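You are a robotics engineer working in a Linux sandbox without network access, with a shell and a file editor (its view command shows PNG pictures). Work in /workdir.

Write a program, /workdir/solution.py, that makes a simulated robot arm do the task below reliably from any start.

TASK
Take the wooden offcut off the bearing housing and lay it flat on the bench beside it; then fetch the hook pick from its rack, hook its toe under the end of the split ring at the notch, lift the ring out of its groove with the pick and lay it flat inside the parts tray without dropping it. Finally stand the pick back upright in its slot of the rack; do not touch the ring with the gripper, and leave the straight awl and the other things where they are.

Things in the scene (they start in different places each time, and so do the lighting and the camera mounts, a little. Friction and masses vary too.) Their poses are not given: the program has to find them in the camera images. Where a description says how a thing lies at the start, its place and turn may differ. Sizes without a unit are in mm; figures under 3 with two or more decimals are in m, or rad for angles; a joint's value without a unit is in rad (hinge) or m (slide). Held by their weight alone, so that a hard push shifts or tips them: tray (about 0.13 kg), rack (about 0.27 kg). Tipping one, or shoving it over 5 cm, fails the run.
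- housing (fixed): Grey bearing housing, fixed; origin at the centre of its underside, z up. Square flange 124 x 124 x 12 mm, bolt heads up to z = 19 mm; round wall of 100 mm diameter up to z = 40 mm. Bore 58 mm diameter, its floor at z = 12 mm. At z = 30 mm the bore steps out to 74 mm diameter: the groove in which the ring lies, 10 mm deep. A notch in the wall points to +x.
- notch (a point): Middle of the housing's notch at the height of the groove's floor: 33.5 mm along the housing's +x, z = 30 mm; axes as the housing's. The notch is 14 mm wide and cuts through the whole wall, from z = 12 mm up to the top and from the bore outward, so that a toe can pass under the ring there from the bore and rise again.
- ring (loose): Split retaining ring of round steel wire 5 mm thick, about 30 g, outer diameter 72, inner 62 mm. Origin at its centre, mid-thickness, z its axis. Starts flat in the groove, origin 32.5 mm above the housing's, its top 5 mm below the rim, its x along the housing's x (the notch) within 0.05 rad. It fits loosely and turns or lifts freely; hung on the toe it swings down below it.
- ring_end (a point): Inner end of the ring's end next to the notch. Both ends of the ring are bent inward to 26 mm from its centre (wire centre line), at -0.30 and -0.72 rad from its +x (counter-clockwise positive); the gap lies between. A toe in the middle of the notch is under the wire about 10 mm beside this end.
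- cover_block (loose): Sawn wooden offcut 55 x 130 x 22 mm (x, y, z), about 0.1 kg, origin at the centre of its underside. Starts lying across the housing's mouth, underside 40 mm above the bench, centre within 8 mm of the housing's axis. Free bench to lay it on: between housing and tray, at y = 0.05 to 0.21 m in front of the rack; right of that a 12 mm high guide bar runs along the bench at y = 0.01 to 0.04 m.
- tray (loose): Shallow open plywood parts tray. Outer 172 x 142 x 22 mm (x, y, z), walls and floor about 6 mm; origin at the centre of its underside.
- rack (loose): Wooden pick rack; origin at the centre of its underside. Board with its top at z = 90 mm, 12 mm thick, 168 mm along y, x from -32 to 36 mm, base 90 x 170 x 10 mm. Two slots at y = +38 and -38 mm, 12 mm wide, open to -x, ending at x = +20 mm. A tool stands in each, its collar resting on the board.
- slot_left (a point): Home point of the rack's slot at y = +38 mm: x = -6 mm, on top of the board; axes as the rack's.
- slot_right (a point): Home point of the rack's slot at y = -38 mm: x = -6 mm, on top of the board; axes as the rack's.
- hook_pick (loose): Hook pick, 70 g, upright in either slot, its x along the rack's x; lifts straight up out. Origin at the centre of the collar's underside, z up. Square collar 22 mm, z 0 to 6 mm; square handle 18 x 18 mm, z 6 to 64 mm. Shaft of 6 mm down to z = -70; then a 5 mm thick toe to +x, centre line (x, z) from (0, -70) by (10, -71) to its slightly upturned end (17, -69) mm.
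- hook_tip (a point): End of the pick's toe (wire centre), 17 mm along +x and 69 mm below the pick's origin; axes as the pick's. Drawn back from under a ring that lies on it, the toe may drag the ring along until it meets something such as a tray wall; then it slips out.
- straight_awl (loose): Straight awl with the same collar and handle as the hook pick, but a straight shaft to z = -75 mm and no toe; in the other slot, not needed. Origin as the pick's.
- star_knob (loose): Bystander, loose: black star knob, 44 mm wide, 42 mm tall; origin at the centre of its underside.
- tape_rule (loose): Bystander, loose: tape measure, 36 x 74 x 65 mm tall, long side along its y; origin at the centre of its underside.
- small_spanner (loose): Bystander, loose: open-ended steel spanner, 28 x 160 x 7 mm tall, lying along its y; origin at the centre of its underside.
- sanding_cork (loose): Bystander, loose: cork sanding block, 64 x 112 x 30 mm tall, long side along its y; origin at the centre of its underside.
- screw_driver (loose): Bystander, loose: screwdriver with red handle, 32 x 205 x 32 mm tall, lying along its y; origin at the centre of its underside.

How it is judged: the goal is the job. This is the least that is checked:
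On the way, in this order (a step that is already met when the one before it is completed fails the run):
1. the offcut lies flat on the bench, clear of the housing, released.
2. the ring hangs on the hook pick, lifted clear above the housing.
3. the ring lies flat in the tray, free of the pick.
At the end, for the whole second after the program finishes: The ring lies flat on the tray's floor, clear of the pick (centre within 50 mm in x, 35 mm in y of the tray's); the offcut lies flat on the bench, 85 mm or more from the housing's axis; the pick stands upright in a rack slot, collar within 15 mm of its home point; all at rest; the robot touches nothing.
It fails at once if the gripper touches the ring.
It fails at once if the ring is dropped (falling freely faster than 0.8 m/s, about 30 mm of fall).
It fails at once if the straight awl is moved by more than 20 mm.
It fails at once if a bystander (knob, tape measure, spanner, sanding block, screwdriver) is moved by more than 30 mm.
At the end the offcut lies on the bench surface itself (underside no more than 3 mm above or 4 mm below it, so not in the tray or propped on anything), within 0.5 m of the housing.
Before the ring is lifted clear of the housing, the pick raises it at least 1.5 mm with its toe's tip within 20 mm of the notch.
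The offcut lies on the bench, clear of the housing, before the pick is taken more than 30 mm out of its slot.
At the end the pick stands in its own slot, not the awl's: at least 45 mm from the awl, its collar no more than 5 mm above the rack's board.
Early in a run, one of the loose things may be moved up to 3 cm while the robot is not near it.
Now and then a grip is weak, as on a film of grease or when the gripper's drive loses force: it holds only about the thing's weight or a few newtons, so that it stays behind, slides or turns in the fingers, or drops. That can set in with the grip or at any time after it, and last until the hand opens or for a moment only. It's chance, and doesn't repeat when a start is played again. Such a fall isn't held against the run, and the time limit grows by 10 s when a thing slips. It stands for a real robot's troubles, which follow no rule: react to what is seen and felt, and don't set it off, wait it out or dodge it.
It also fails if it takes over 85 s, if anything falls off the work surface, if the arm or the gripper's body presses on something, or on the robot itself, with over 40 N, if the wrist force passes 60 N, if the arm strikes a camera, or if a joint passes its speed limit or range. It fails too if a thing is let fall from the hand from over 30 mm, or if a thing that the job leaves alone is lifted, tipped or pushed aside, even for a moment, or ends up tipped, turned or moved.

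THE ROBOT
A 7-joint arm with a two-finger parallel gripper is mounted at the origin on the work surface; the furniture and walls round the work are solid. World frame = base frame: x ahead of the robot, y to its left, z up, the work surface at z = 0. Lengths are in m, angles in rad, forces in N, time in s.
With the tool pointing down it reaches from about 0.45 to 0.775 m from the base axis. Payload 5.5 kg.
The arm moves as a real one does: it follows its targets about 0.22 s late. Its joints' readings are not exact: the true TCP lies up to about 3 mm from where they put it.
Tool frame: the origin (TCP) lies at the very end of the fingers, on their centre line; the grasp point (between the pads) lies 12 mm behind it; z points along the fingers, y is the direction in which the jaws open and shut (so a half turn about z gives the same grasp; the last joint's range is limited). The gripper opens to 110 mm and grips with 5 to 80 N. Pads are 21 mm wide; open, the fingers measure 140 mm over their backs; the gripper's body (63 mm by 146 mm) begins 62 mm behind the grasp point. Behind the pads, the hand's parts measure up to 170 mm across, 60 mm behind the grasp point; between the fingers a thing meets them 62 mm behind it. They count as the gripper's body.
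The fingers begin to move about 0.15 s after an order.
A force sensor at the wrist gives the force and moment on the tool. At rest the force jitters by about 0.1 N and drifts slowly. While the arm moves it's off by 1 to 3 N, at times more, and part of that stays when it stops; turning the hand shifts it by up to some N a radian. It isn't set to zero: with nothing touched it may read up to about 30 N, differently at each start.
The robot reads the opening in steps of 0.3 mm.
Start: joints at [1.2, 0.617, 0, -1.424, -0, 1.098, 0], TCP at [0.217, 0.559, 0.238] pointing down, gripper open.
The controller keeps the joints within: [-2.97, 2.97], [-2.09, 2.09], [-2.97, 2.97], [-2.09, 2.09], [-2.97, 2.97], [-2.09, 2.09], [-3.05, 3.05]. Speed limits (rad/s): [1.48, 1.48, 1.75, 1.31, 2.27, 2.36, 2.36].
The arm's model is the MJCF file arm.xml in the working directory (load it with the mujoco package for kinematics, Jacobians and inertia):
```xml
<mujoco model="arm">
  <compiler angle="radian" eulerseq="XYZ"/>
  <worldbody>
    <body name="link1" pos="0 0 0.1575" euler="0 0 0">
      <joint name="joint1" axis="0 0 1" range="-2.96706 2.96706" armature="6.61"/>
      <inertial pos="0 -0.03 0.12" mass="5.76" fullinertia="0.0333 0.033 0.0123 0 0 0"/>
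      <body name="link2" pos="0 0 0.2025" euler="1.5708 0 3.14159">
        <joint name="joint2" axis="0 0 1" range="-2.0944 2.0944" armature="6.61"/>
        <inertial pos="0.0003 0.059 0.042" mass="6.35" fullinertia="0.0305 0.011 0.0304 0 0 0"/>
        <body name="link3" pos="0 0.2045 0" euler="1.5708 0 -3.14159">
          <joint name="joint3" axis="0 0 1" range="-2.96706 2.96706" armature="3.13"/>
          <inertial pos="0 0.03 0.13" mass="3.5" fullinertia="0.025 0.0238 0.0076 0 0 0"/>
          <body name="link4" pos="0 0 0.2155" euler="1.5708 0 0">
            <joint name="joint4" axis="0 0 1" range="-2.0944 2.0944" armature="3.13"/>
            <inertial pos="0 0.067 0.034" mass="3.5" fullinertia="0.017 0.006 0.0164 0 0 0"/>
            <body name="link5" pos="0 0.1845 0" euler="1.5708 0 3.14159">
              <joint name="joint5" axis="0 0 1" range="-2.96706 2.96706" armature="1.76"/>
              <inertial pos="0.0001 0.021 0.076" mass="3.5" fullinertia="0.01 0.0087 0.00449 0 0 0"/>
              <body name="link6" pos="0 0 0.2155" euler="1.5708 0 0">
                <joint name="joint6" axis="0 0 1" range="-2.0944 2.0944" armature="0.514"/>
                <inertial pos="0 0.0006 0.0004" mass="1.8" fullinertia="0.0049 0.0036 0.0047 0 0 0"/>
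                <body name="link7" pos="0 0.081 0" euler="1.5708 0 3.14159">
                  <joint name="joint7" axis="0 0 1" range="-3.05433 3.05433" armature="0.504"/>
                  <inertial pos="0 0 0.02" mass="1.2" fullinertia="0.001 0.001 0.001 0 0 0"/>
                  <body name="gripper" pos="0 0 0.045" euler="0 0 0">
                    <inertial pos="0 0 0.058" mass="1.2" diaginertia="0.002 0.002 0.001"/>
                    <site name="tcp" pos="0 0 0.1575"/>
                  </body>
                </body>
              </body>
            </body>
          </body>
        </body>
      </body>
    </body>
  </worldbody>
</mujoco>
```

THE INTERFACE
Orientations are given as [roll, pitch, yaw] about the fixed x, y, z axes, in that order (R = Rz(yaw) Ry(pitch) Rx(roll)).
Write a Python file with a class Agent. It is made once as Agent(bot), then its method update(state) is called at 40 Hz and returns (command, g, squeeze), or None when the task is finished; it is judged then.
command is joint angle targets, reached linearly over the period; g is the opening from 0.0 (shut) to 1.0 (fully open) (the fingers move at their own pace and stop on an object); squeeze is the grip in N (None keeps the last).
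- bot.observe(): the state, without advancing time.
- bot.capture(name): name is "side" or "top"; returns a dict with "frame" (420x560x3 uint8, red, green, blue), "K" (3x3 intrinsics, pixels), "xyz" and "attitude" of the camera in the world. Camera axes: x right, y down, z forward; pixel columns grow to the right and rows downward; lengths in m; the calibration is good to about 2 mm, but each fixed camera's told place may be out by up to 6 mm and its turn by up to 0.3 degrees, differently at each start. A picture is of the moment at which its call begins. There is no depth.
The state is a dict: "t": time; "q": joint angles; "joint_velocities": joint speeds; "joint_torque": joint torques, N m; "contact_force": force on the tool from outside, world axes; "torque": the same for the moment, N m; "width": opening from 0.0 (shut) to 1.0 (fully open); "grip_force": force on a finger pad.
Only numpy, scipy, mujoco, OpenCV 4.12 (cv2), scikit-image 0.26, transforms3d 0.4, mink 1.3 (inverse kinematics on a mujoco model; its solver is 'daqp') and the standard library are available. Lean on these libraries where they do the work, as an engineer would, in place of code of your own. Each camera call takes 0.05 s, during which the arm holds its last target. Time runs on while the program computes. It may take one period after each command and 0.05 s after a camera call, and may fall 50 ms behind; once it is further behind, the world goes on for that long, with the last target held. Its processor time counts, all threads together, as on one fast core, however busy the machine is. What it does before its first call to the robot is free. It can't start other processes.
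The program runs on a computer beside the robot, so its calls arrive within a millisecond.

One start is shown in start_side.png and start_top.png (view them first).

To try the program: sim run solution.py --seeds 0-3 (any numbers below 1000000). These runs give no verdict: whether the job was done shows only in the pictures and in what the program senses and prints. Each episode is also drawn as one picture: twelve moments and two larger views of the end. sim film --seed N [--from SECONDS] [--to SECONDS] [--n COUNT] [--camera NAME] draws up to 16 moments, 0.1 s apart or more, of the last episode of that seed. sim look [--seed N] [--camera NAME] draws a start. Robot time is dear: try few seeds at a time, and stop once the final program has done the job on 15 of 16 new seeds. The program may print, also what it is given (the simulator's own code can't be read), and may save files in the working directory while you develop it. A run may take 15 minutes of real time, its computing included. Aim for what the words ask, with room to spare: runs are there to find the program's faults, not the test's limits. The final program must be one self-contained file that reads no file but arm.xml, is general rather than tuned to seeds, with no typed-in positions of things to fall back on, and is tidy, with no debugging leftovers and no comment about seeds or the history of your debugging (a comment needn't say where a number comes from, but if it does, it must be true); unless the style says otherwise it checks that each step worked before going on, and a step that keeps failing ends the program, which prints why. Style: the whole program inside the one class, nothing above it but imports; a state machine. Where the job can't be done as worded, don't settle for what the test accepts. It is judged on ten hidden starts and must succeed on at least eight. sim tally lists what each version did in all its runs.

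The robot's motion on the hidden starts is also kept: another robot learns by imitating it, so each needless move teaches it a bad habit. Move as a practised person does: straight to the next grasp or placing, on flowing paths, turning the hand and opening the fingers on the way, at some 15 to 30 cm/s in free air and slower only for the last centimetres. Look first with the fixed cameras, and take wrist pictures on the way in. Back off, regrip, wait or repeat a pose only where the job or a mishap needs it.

View /workdir/start_side.png

View /workdir/start_top.png

```bash
cd /workdir; ls -la; sim --help; nproc; python -V
```

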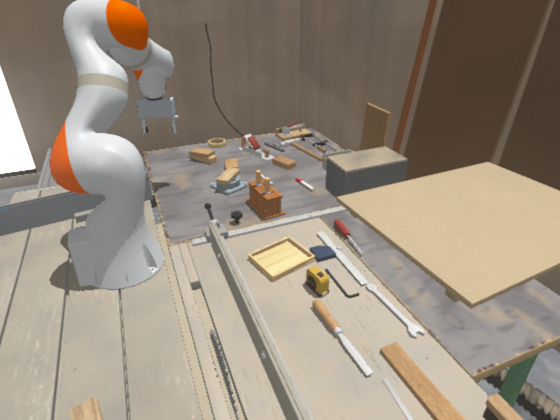

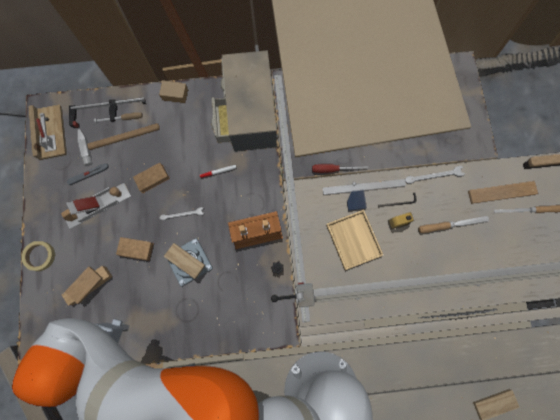

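```text
total 624
drwxr-xr-x  3 agent agent   4096 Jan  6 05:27 .
drwxr-xr-x 23 root  root    4096 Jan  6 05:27 ..
-rw-r--r--  1 agent agent   2241 Jan  1  1970 arm.xml
drwxr-xr-x  2 agent agent   4096 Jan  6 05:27 pics
-rw-r--r--  1 agent agent 308465 Jan  1  1970 start_side.png
-rw-r--r--  1 agent agent 309194 Jan  1  1970 start_top.png
usage: sim [-h] {run,look,film,tally} ...

positional arguments:
  {run,look,film,tally}

options:
  -h, --help            show this help message and exit
4
Python 3.13.15
```

```bash
cd /workdir; sim run --help; sim look --help; sim film --help; ls pics; sim tally
cat > cap.py <<'E'
import numpy as np, pickle, time
class Agent:
    def __init__(s,bot):
        s.bot=bot
        d={}
        for n in ('side','top'):
            d[n]=bot.capture(n); d[n+'2']=bot.capture(n)
            print(n,d[n]['K'],d[n]['xyz'],d[n]['attitude'],d[n].keys())
        print(bot.observe())
        import os
        k=len([f for f in os.listdir('data')])
        pickle.dump(d,open(f'data/s{k}.pkl','wb'))
    def update(s,st): return None
E
mkdir -p data; sim run cap.py --seeds 0-1
```

```text
usage: sim run [-h] [--seeds SEEDS] [--film] program

positional arguments:
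  program

options:
  -h, --help     show this help message and exit
  --seeds SEEDS
  --film
usage: sim look [-h] [--seed SEED] [--camera CAMERA]

options:
  -h, --help       show this help message and exit
  --seed SEED
  --camera CAMERA
usage: sim film [-h] [--seed SEED] [--from START] [--to STOP] [--n N]
                [--camera CAMERA]

options:
  -h, --help       show this help message and exit
  --seed SEED
  --from START
  --to STOP
  --n N
  --camera CAMERA
no runs yet
seed 0: ran (1.5 s)
  peaks (forces smoothed over 0.04 s; joint_speed as a share of its limit): {'wrist_N': 0.04, 'joint_speed': 0.0}
  printed:
    side [[386.8455552    0.         279.87684428]
     [  0.         386.8455552  198.77006641]
     [  0.           0.           1.        ]] [ 0.08299596 -1.10249734  0.79041148] [-2.08502523  0.02080886 -0.39905179] dict_keys(['frame', 'K', 'xyz', 'attitude'])
    top [[396.88600692   0.         284.22176171]
     [  0.         396.88600692 213.92225751]
     [  0.           0.           1.        ]] [0.30121164 0.08632748 1.36739625] [-2.93202307e+00 -1.03265567e-03 -1.57519072e+00] dict_keys(['frame', 'K', 'xyz', 'attitude'])
    {'t': 0.2, 'q': array([ 1.20000158e+00,  6.17298222e-01, -3.79113542e-07, -1.42440009e+00,
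           -1.18796572e-06,  1.09829831e+00, -1.06531722e-06]), 'joint_velocities': array([ 0.00103256, -0.00123418,  0.00143089, -0.00058108, -0.00111483,
            0.00045837, -0.00012097]), 'joint_torque': array([ 4.72192057e-03, -6.03251348e+01, -4.79898681e-01,  2.47440538e+01,
           -6.32566439e-01, -2.93166299e-03,  1.37003094e-02]), 'contact_force': array([ 2.40370547,  4.50859157, -7.60543032]), 'torque': array([ 0.20129084, -0.0317523 ,  0.05829242]), 'grip_force': 0.0, 'width': 0.9988235294117647}
seed 1: ran (1.5 s)
  peaks (forces smoothed over 0.04 s; joint_speed as a share of its limit): {'wrist_N': 0.04, 'joint_speed': 0.0}
  printed:
    side [[386.8455552    0.         279.87684428]
     [  0.         386.8455552  198.77006641]
     [  0.           0.           1.        ]] [ 0.10057827 -1.09750574  0.81361404] [-2.11599709  0.0092941  -0.38544396] dict_keys(['frame', 'K', 'xyz', 'attitude'])
    top [[396.88600692   0.         284.22176171]
     [  0.         396.88600692 213.92225751]
     [  0.           0.           1.        ]] [0.30098787 0.07563689 1.36291249] [-2.95641609 -0.00322879 -1.58979406] dict_keys(['frame', 'K', 'xyz', 'attitude'])
    {'t': 0.2, 'q': array([ 1.19999990e+00,  6.17301458e-01, -5.82755122e-07, -1.42439981e+00,
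           -9.45524822e-08,  1.09829848e+00,  6.67973189e-07]), 'joint_velocities': array([-0.0003512 ,  0.0001715 , -0.00022702, -0.00165504, -0.0001723 ,
            0.00106344,  0.00026737]), 'joint_torque': array([-5.97836266e-03, -6.03379622e+01, -4.58791009e-01,  2.47523398e+01,
           -6.46532833e-01, -2.62596638e-03,  5.79249065e-03]), 'contact_force': array([ 0.55818939, -4.55803091, -1.97648112]), 'torque': array([ 0.0054168 , -0.02726529,  0.05570705]), 'grip_force': 0.0, 'width': 0.9988235294117647}
2 run
```

```bash
cd /workdir; sim run cap.py --seeds 2-15 | grep seed; ls data pics; sim look --seed 0; ls pics; ls -la --time-style=full-iso data
```

```text
seed 2: ran (1.5 s)
seed 3: ran (1.5 s)
seed 4: ran (1.5 s)
seed 5: ran (1.5 s)
seed 6: ran (1.5 s)
seed 7: ran (1.5 s)
seed 8: ran (1.5 s)
seed 9: ran (1.5 s)
seed 10: ran (1.5 s)
seed 11: ran (1.5 s)
seed 12: ran (1.5 s)
seed 13: ran (1.5 s)
seed 14: ran (1.5 s)
seed 15: ran (1.5 s)
data:
s0.pkl
s1.pkl
s10.pkl
s11.pkl
s12.pkl
s13.pkl
s14.pkl
s15.pkl
s2.pkl
s3.pkl
s4.pkl
s5.pkl
s6.pkl
s7.pkl
s8.pkl
s9.pkl

pics:
picture: /workdir/pics/look_1.png
look_1.png
total 44168
drwxr-xr-x 2 agent agent    4096 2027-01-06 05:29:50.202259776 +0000 .
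drwxr-xr-x 4 agent agent    4096 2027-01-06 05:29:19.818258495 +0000 ..
-rw-r--r-- 1 agent agent 2823695 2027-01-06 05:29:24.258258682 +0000 s0.pkl
-rw-r--r-- 1 agent agent 2823695 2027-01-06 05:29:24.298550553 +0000 s1.pkl
-rw-r--r-- 1 agent agent 2823695 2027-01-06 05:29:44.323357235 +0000 s10.pkl
-rw-r--r-- 1 agent agent 2823695 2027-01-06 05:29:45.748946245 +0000 s11.pkl
-rw-r--r-- 1 agent agent 2823695 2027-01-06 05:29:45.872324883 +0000 s12.pkl
-rw-r--r-- 1 agent agent 2823695 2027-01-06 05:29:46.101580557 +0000 s13.pkl
-rw-r--r-- 1 agent agent 2823695 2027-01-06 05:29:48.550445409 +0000 s14.pkl
-rw-r--r-- 1 agent agent 2823695 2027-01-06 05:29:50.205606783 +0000 s15.pkl
-rw-r--r-- 1 agent agent 2823695 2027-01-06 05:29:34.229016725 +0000 s2.pkl
-rw-r--r-- 1 agent agent 2823695 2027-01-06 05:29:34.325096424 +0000 s3.pkl
-rw-r--r-- 1 agent agent 2823695 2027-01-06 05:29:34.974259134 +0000 s4.pkl
-rw-r--r-- 1 agent agent 2823695 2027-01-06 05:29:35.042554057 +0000 s5.pkl
-rw-r--r-- 1 agent agent 2823695 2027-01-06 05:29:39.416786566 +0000 s6.pkl
-rw-r--r-- 1 agent agent 2823695 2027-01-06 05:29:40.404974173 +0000 s7.pkl
-rw-r--r-- 1 agent agent 2823695 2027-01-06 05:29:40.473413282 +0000 s8.pkl
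-rw-r--r-- 1 agent agent 2823695 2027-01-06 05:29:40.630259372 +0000 s9.pkl
```

```bash
cd /workdir; cat > util.py <<'E'
import numpy as np, pickle, cv2
from scipy.spatial.transform import Rotation as Rot
def load(k): return pickle.load(open(f'data/s{k}.pkl','rb'))
def proj(c,P):
    R=Rot.from_euler('xyz',c['attitude']).as_matrix()
    p=(np.asarray(P)-c['xyz'])@R
    return p[...,:2]/p[...,2:]*[c['K'][0,0],c['K'][1,1]]+c['K'][:2,2]
def rect(c,x0,x1,y0,y1,z,res):
    xs=np.arange(x1,x0,-res); ys=np.arange(y1,y0,-res)
    X,Y=np.meshgrid(xs,ys,indexing='ij')
    uv=proj(c,np.stack([X,Y,X*0+z],-1)).astype('f4')
    return cv2.remap(c['frame'],uv[...,0],uv[...,1],cv2.INTER_CUBIC)
def save(n,im): cv2.imwrite(n,im[...,::-1])
def grid(ims,n):
    while len(ims)%n: ims.append(ims[0]*0)
    return np.vstack([np.hstack(ims[i:i+n]) for i in range(0,len(ims),n)])
E
python -c "
from util import *
save('a.png',grid([rect(load(k)['top'],.3,.85,-.35,.65,0,.002) for k in range(16)],4))
d=load(0)
save('b.png',np.vstack([cv2.resize(d['top']['frame'][170:320,130:410],None,fx=5,fy=5,interpolation=cv2.INTER_CUBIC),cv2.resize(d['side']['frame'][140:290,130:410],None,fx=5,fy=5,interpolation=cv2.INTER_CUBIC)]))
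print(np.std(d['top']['frame'].astype(float)-d['top2']['frame']))
"
```

View /workdir/a.png

View /workdir/b.png

```text
1.4873540466087558
```

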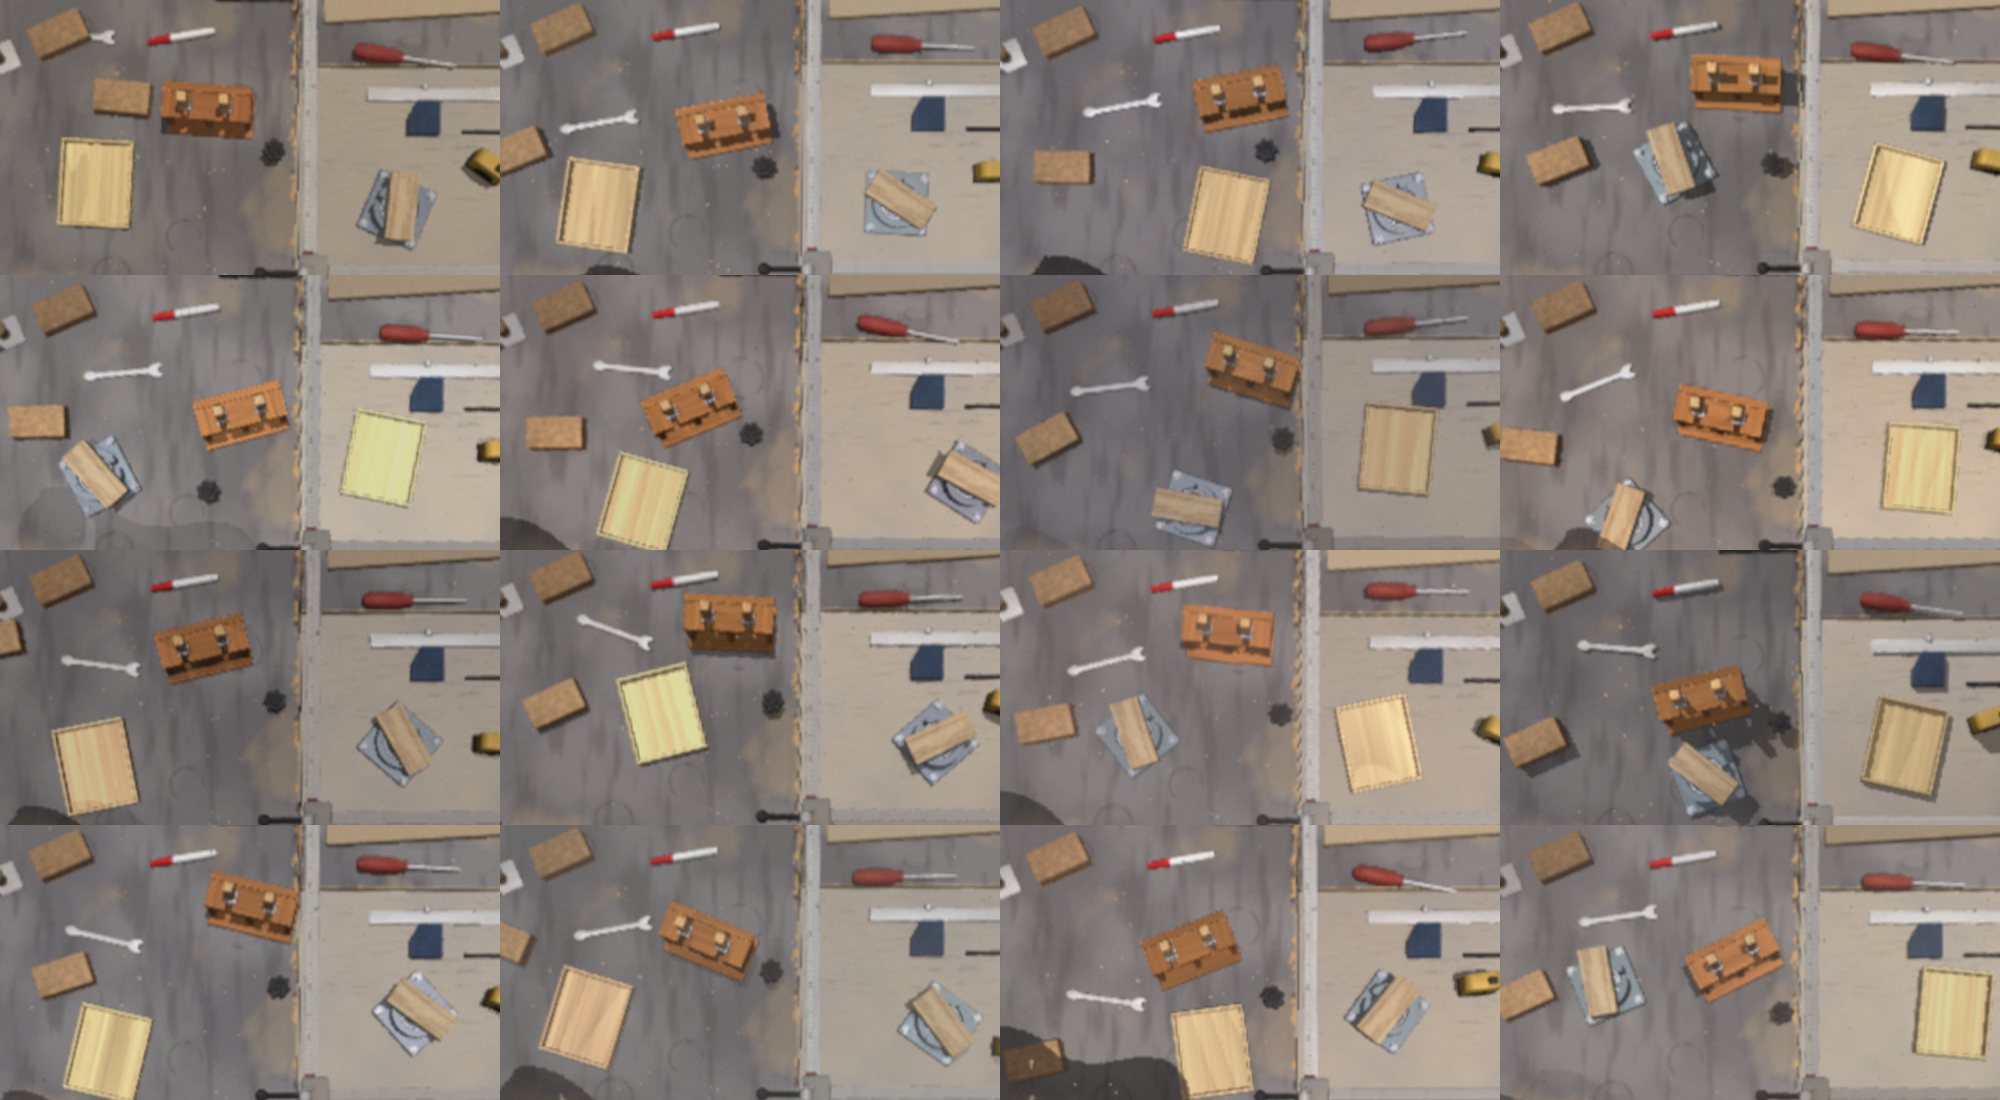

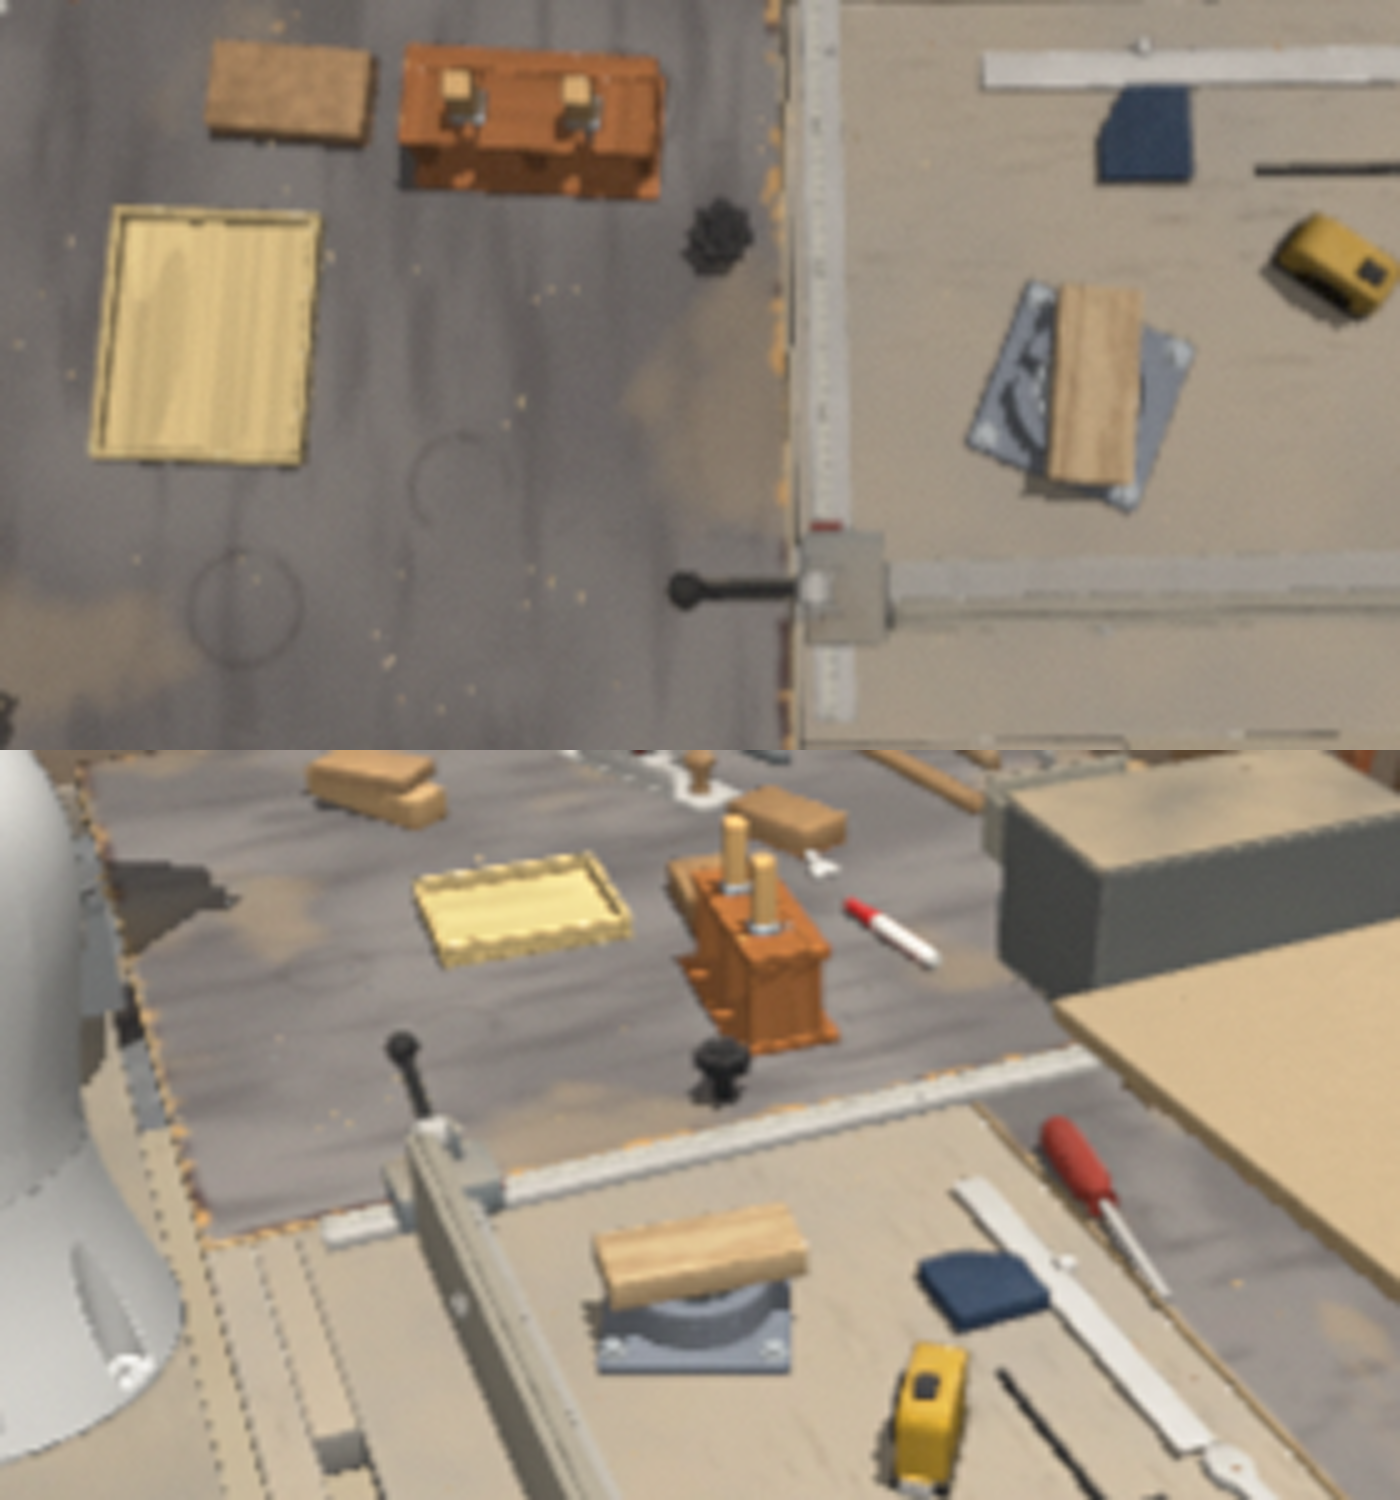

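```bash
cd /workdir; cat > v1.py <<'E'
from util import *
T=[];S=[]
for k in range(16):
    d=load(k)
    im=rect(d['top'],.45,.85,-.05,.45,.09,.002)
    h=cv2.cvtColor(im,cv2.COLOR_RGB2HSV)
    m=((h[...,0]<15)&(h[...,0]>6)&(h[...,1]>150)).astype('u1')
    n,l,st,c=cv2.connectedComponentsWithStats(m)
    i=1+np.argmax(st[1:,4]); p=np.array([.85-c[i,1]*.002,.45-c[i,0]*.002,.07]);print(k,p)
    for n,L in(('top',T),('side',S)):
        u,v=proj(d[n],p).astype(int)
        f=(d[n]['frame'].astype(float)+d[n+'2']['frame'])/2
        w,hh=(35,22) if n=='top' else (27,27)
        L.append(cv2.resize((255*(f[v-hh:v+hh,u-w:u+w]/255)**.8).astype('u1'),None,fx=7 if n=='top' else 8,fy=7 if n=='top' else 8,interpolation=cv2.INTER_CUBIC))
save('a.png',grid(T,4));save('b.png',grid(S,4))
E
python v1.py
```

View /workdir/a.png

View /workdir/b.png

```text
0 [0.60662572 0.22243773 0.07      ]
1 [0.55244444 0.20622222 0.07      ]
2 [0.61566667 0.08533333 0.07      ]
3 [0.6532529  0.16821496 0.07      ]
4 [0.51512 0.19568 0.07   ]
5 [0.56126814 0.25309983 0.07      ]
Traceback (most recent call last):
  File "/workdir/v1.py", line 9, in <module>
    i=1+np.argmax(st[1:,4]); p=np.array([.85-c[i,1]*.002,.45-c[i,0]*.002,.07]);print(k,p)
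        ~~~~~~~~~^^^^^^^^^^
ValueError: attempt to get argmax of an empty sequence
```

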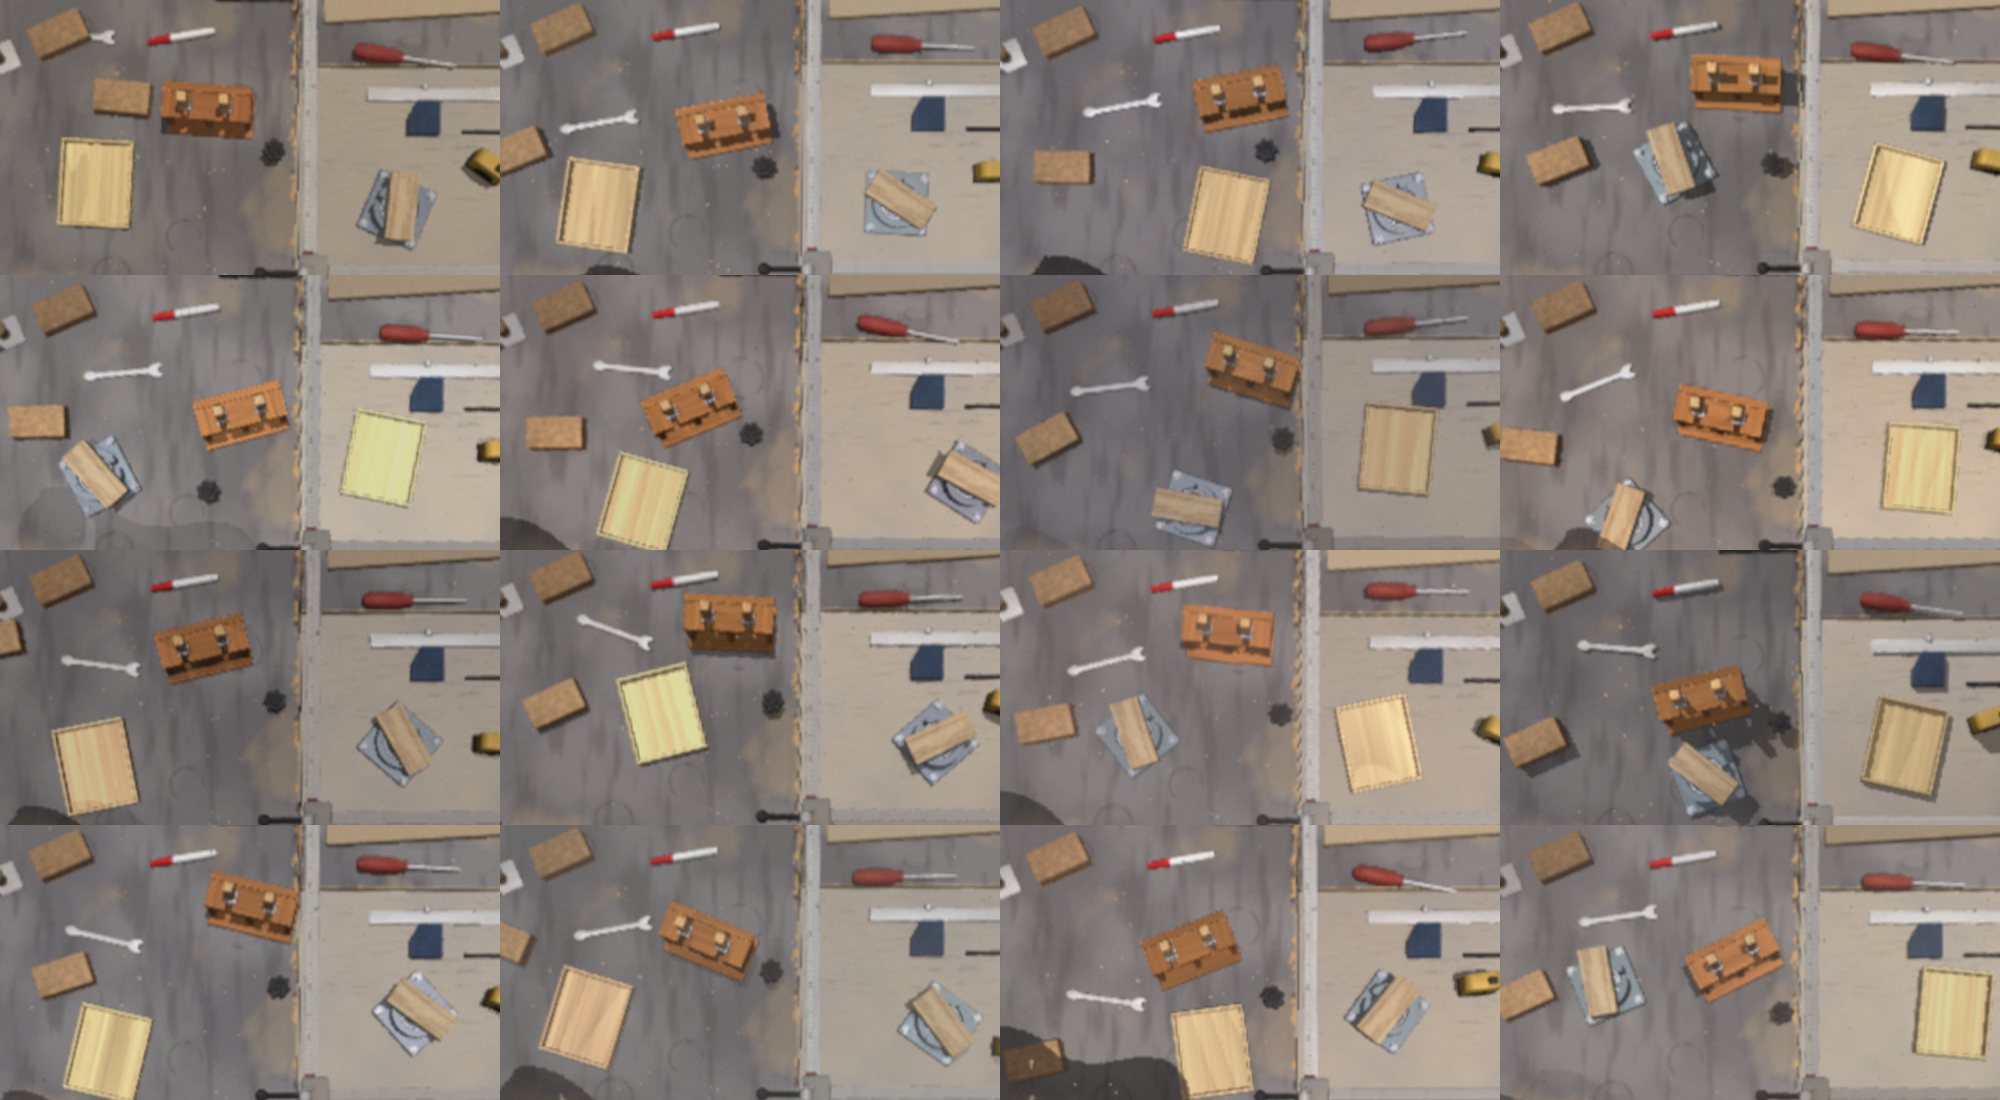

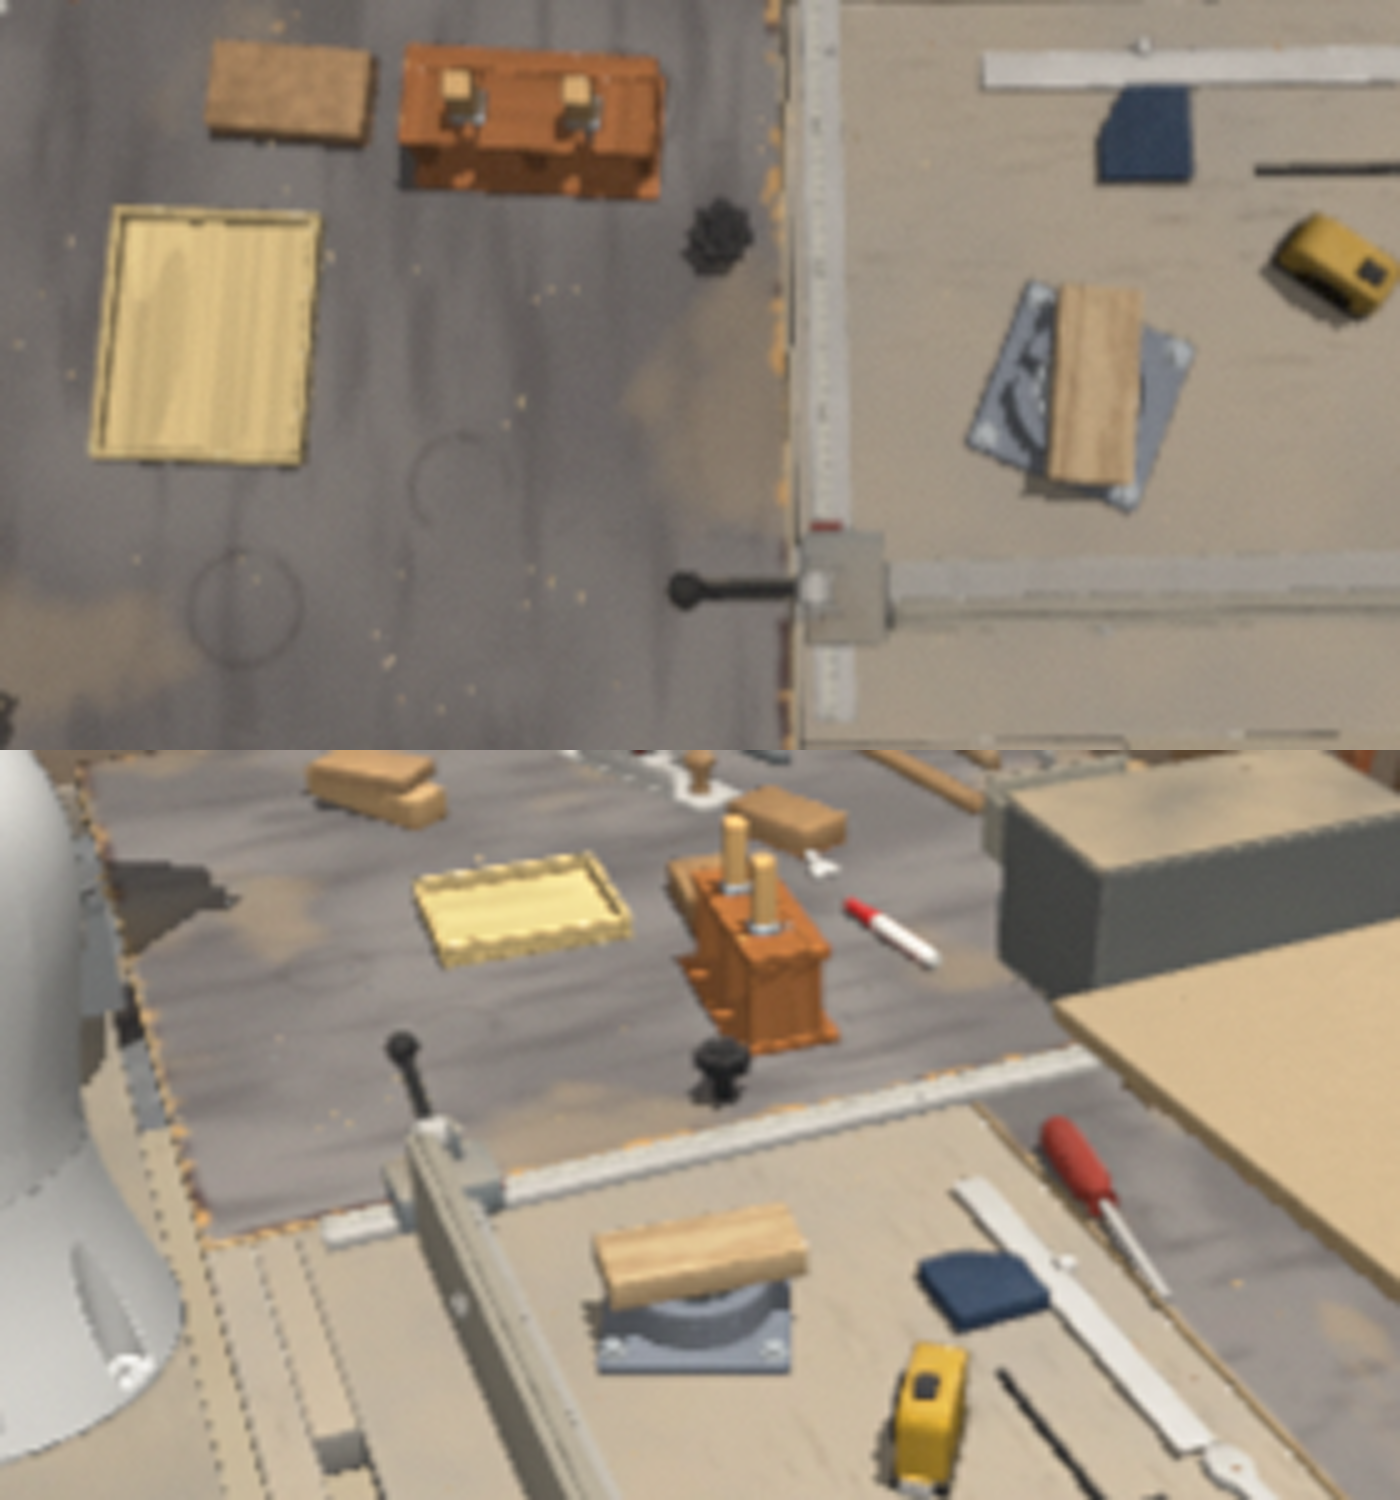

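```bash
cd /workdir; sed -i 's/(h\[...,0\]<15)&(h\[...,0\]>6)&(h\[...,1\]>150)/(h[...,0]<15)\&(h[...,0]>6)\&(h[...,1]>125)/' v1.py; python v1.py
```

```text
0 [0.60812609 0.2231441  0.07      ]
1 [0.57772278 0.19277707 0.07      ]
2 [0.62869151 0.16220403 0.07      ]
3 [0.65688532 0.16850715 0.07      ]
4 [0.55136015 0.16070471 0.07      ]
5 [0.56294125 0.25338576 0.07      ]
6 [0.63842214 0.14004354 0.07      ]
7 [0.54538691 0.19932776 0.07      ]
8 [0.62843869 0.23124258 0.07      ]
9 [0.67618838 0.18262063 0.07      ]
10 [0.65390602 0.18620393 0.07      ]
11 [0.53170028 0.23404229 0.07      ]
12 [0.65834922 0.14153086 0.07      ]
13 [0.59657741 0.22384346 0.07      ]
14 [0.57652085 0.25375698 0.07      ]
15 [0.55928643 0.17318258 0.07      ]
```

View /workdir/a.png

View /workdir/b.png

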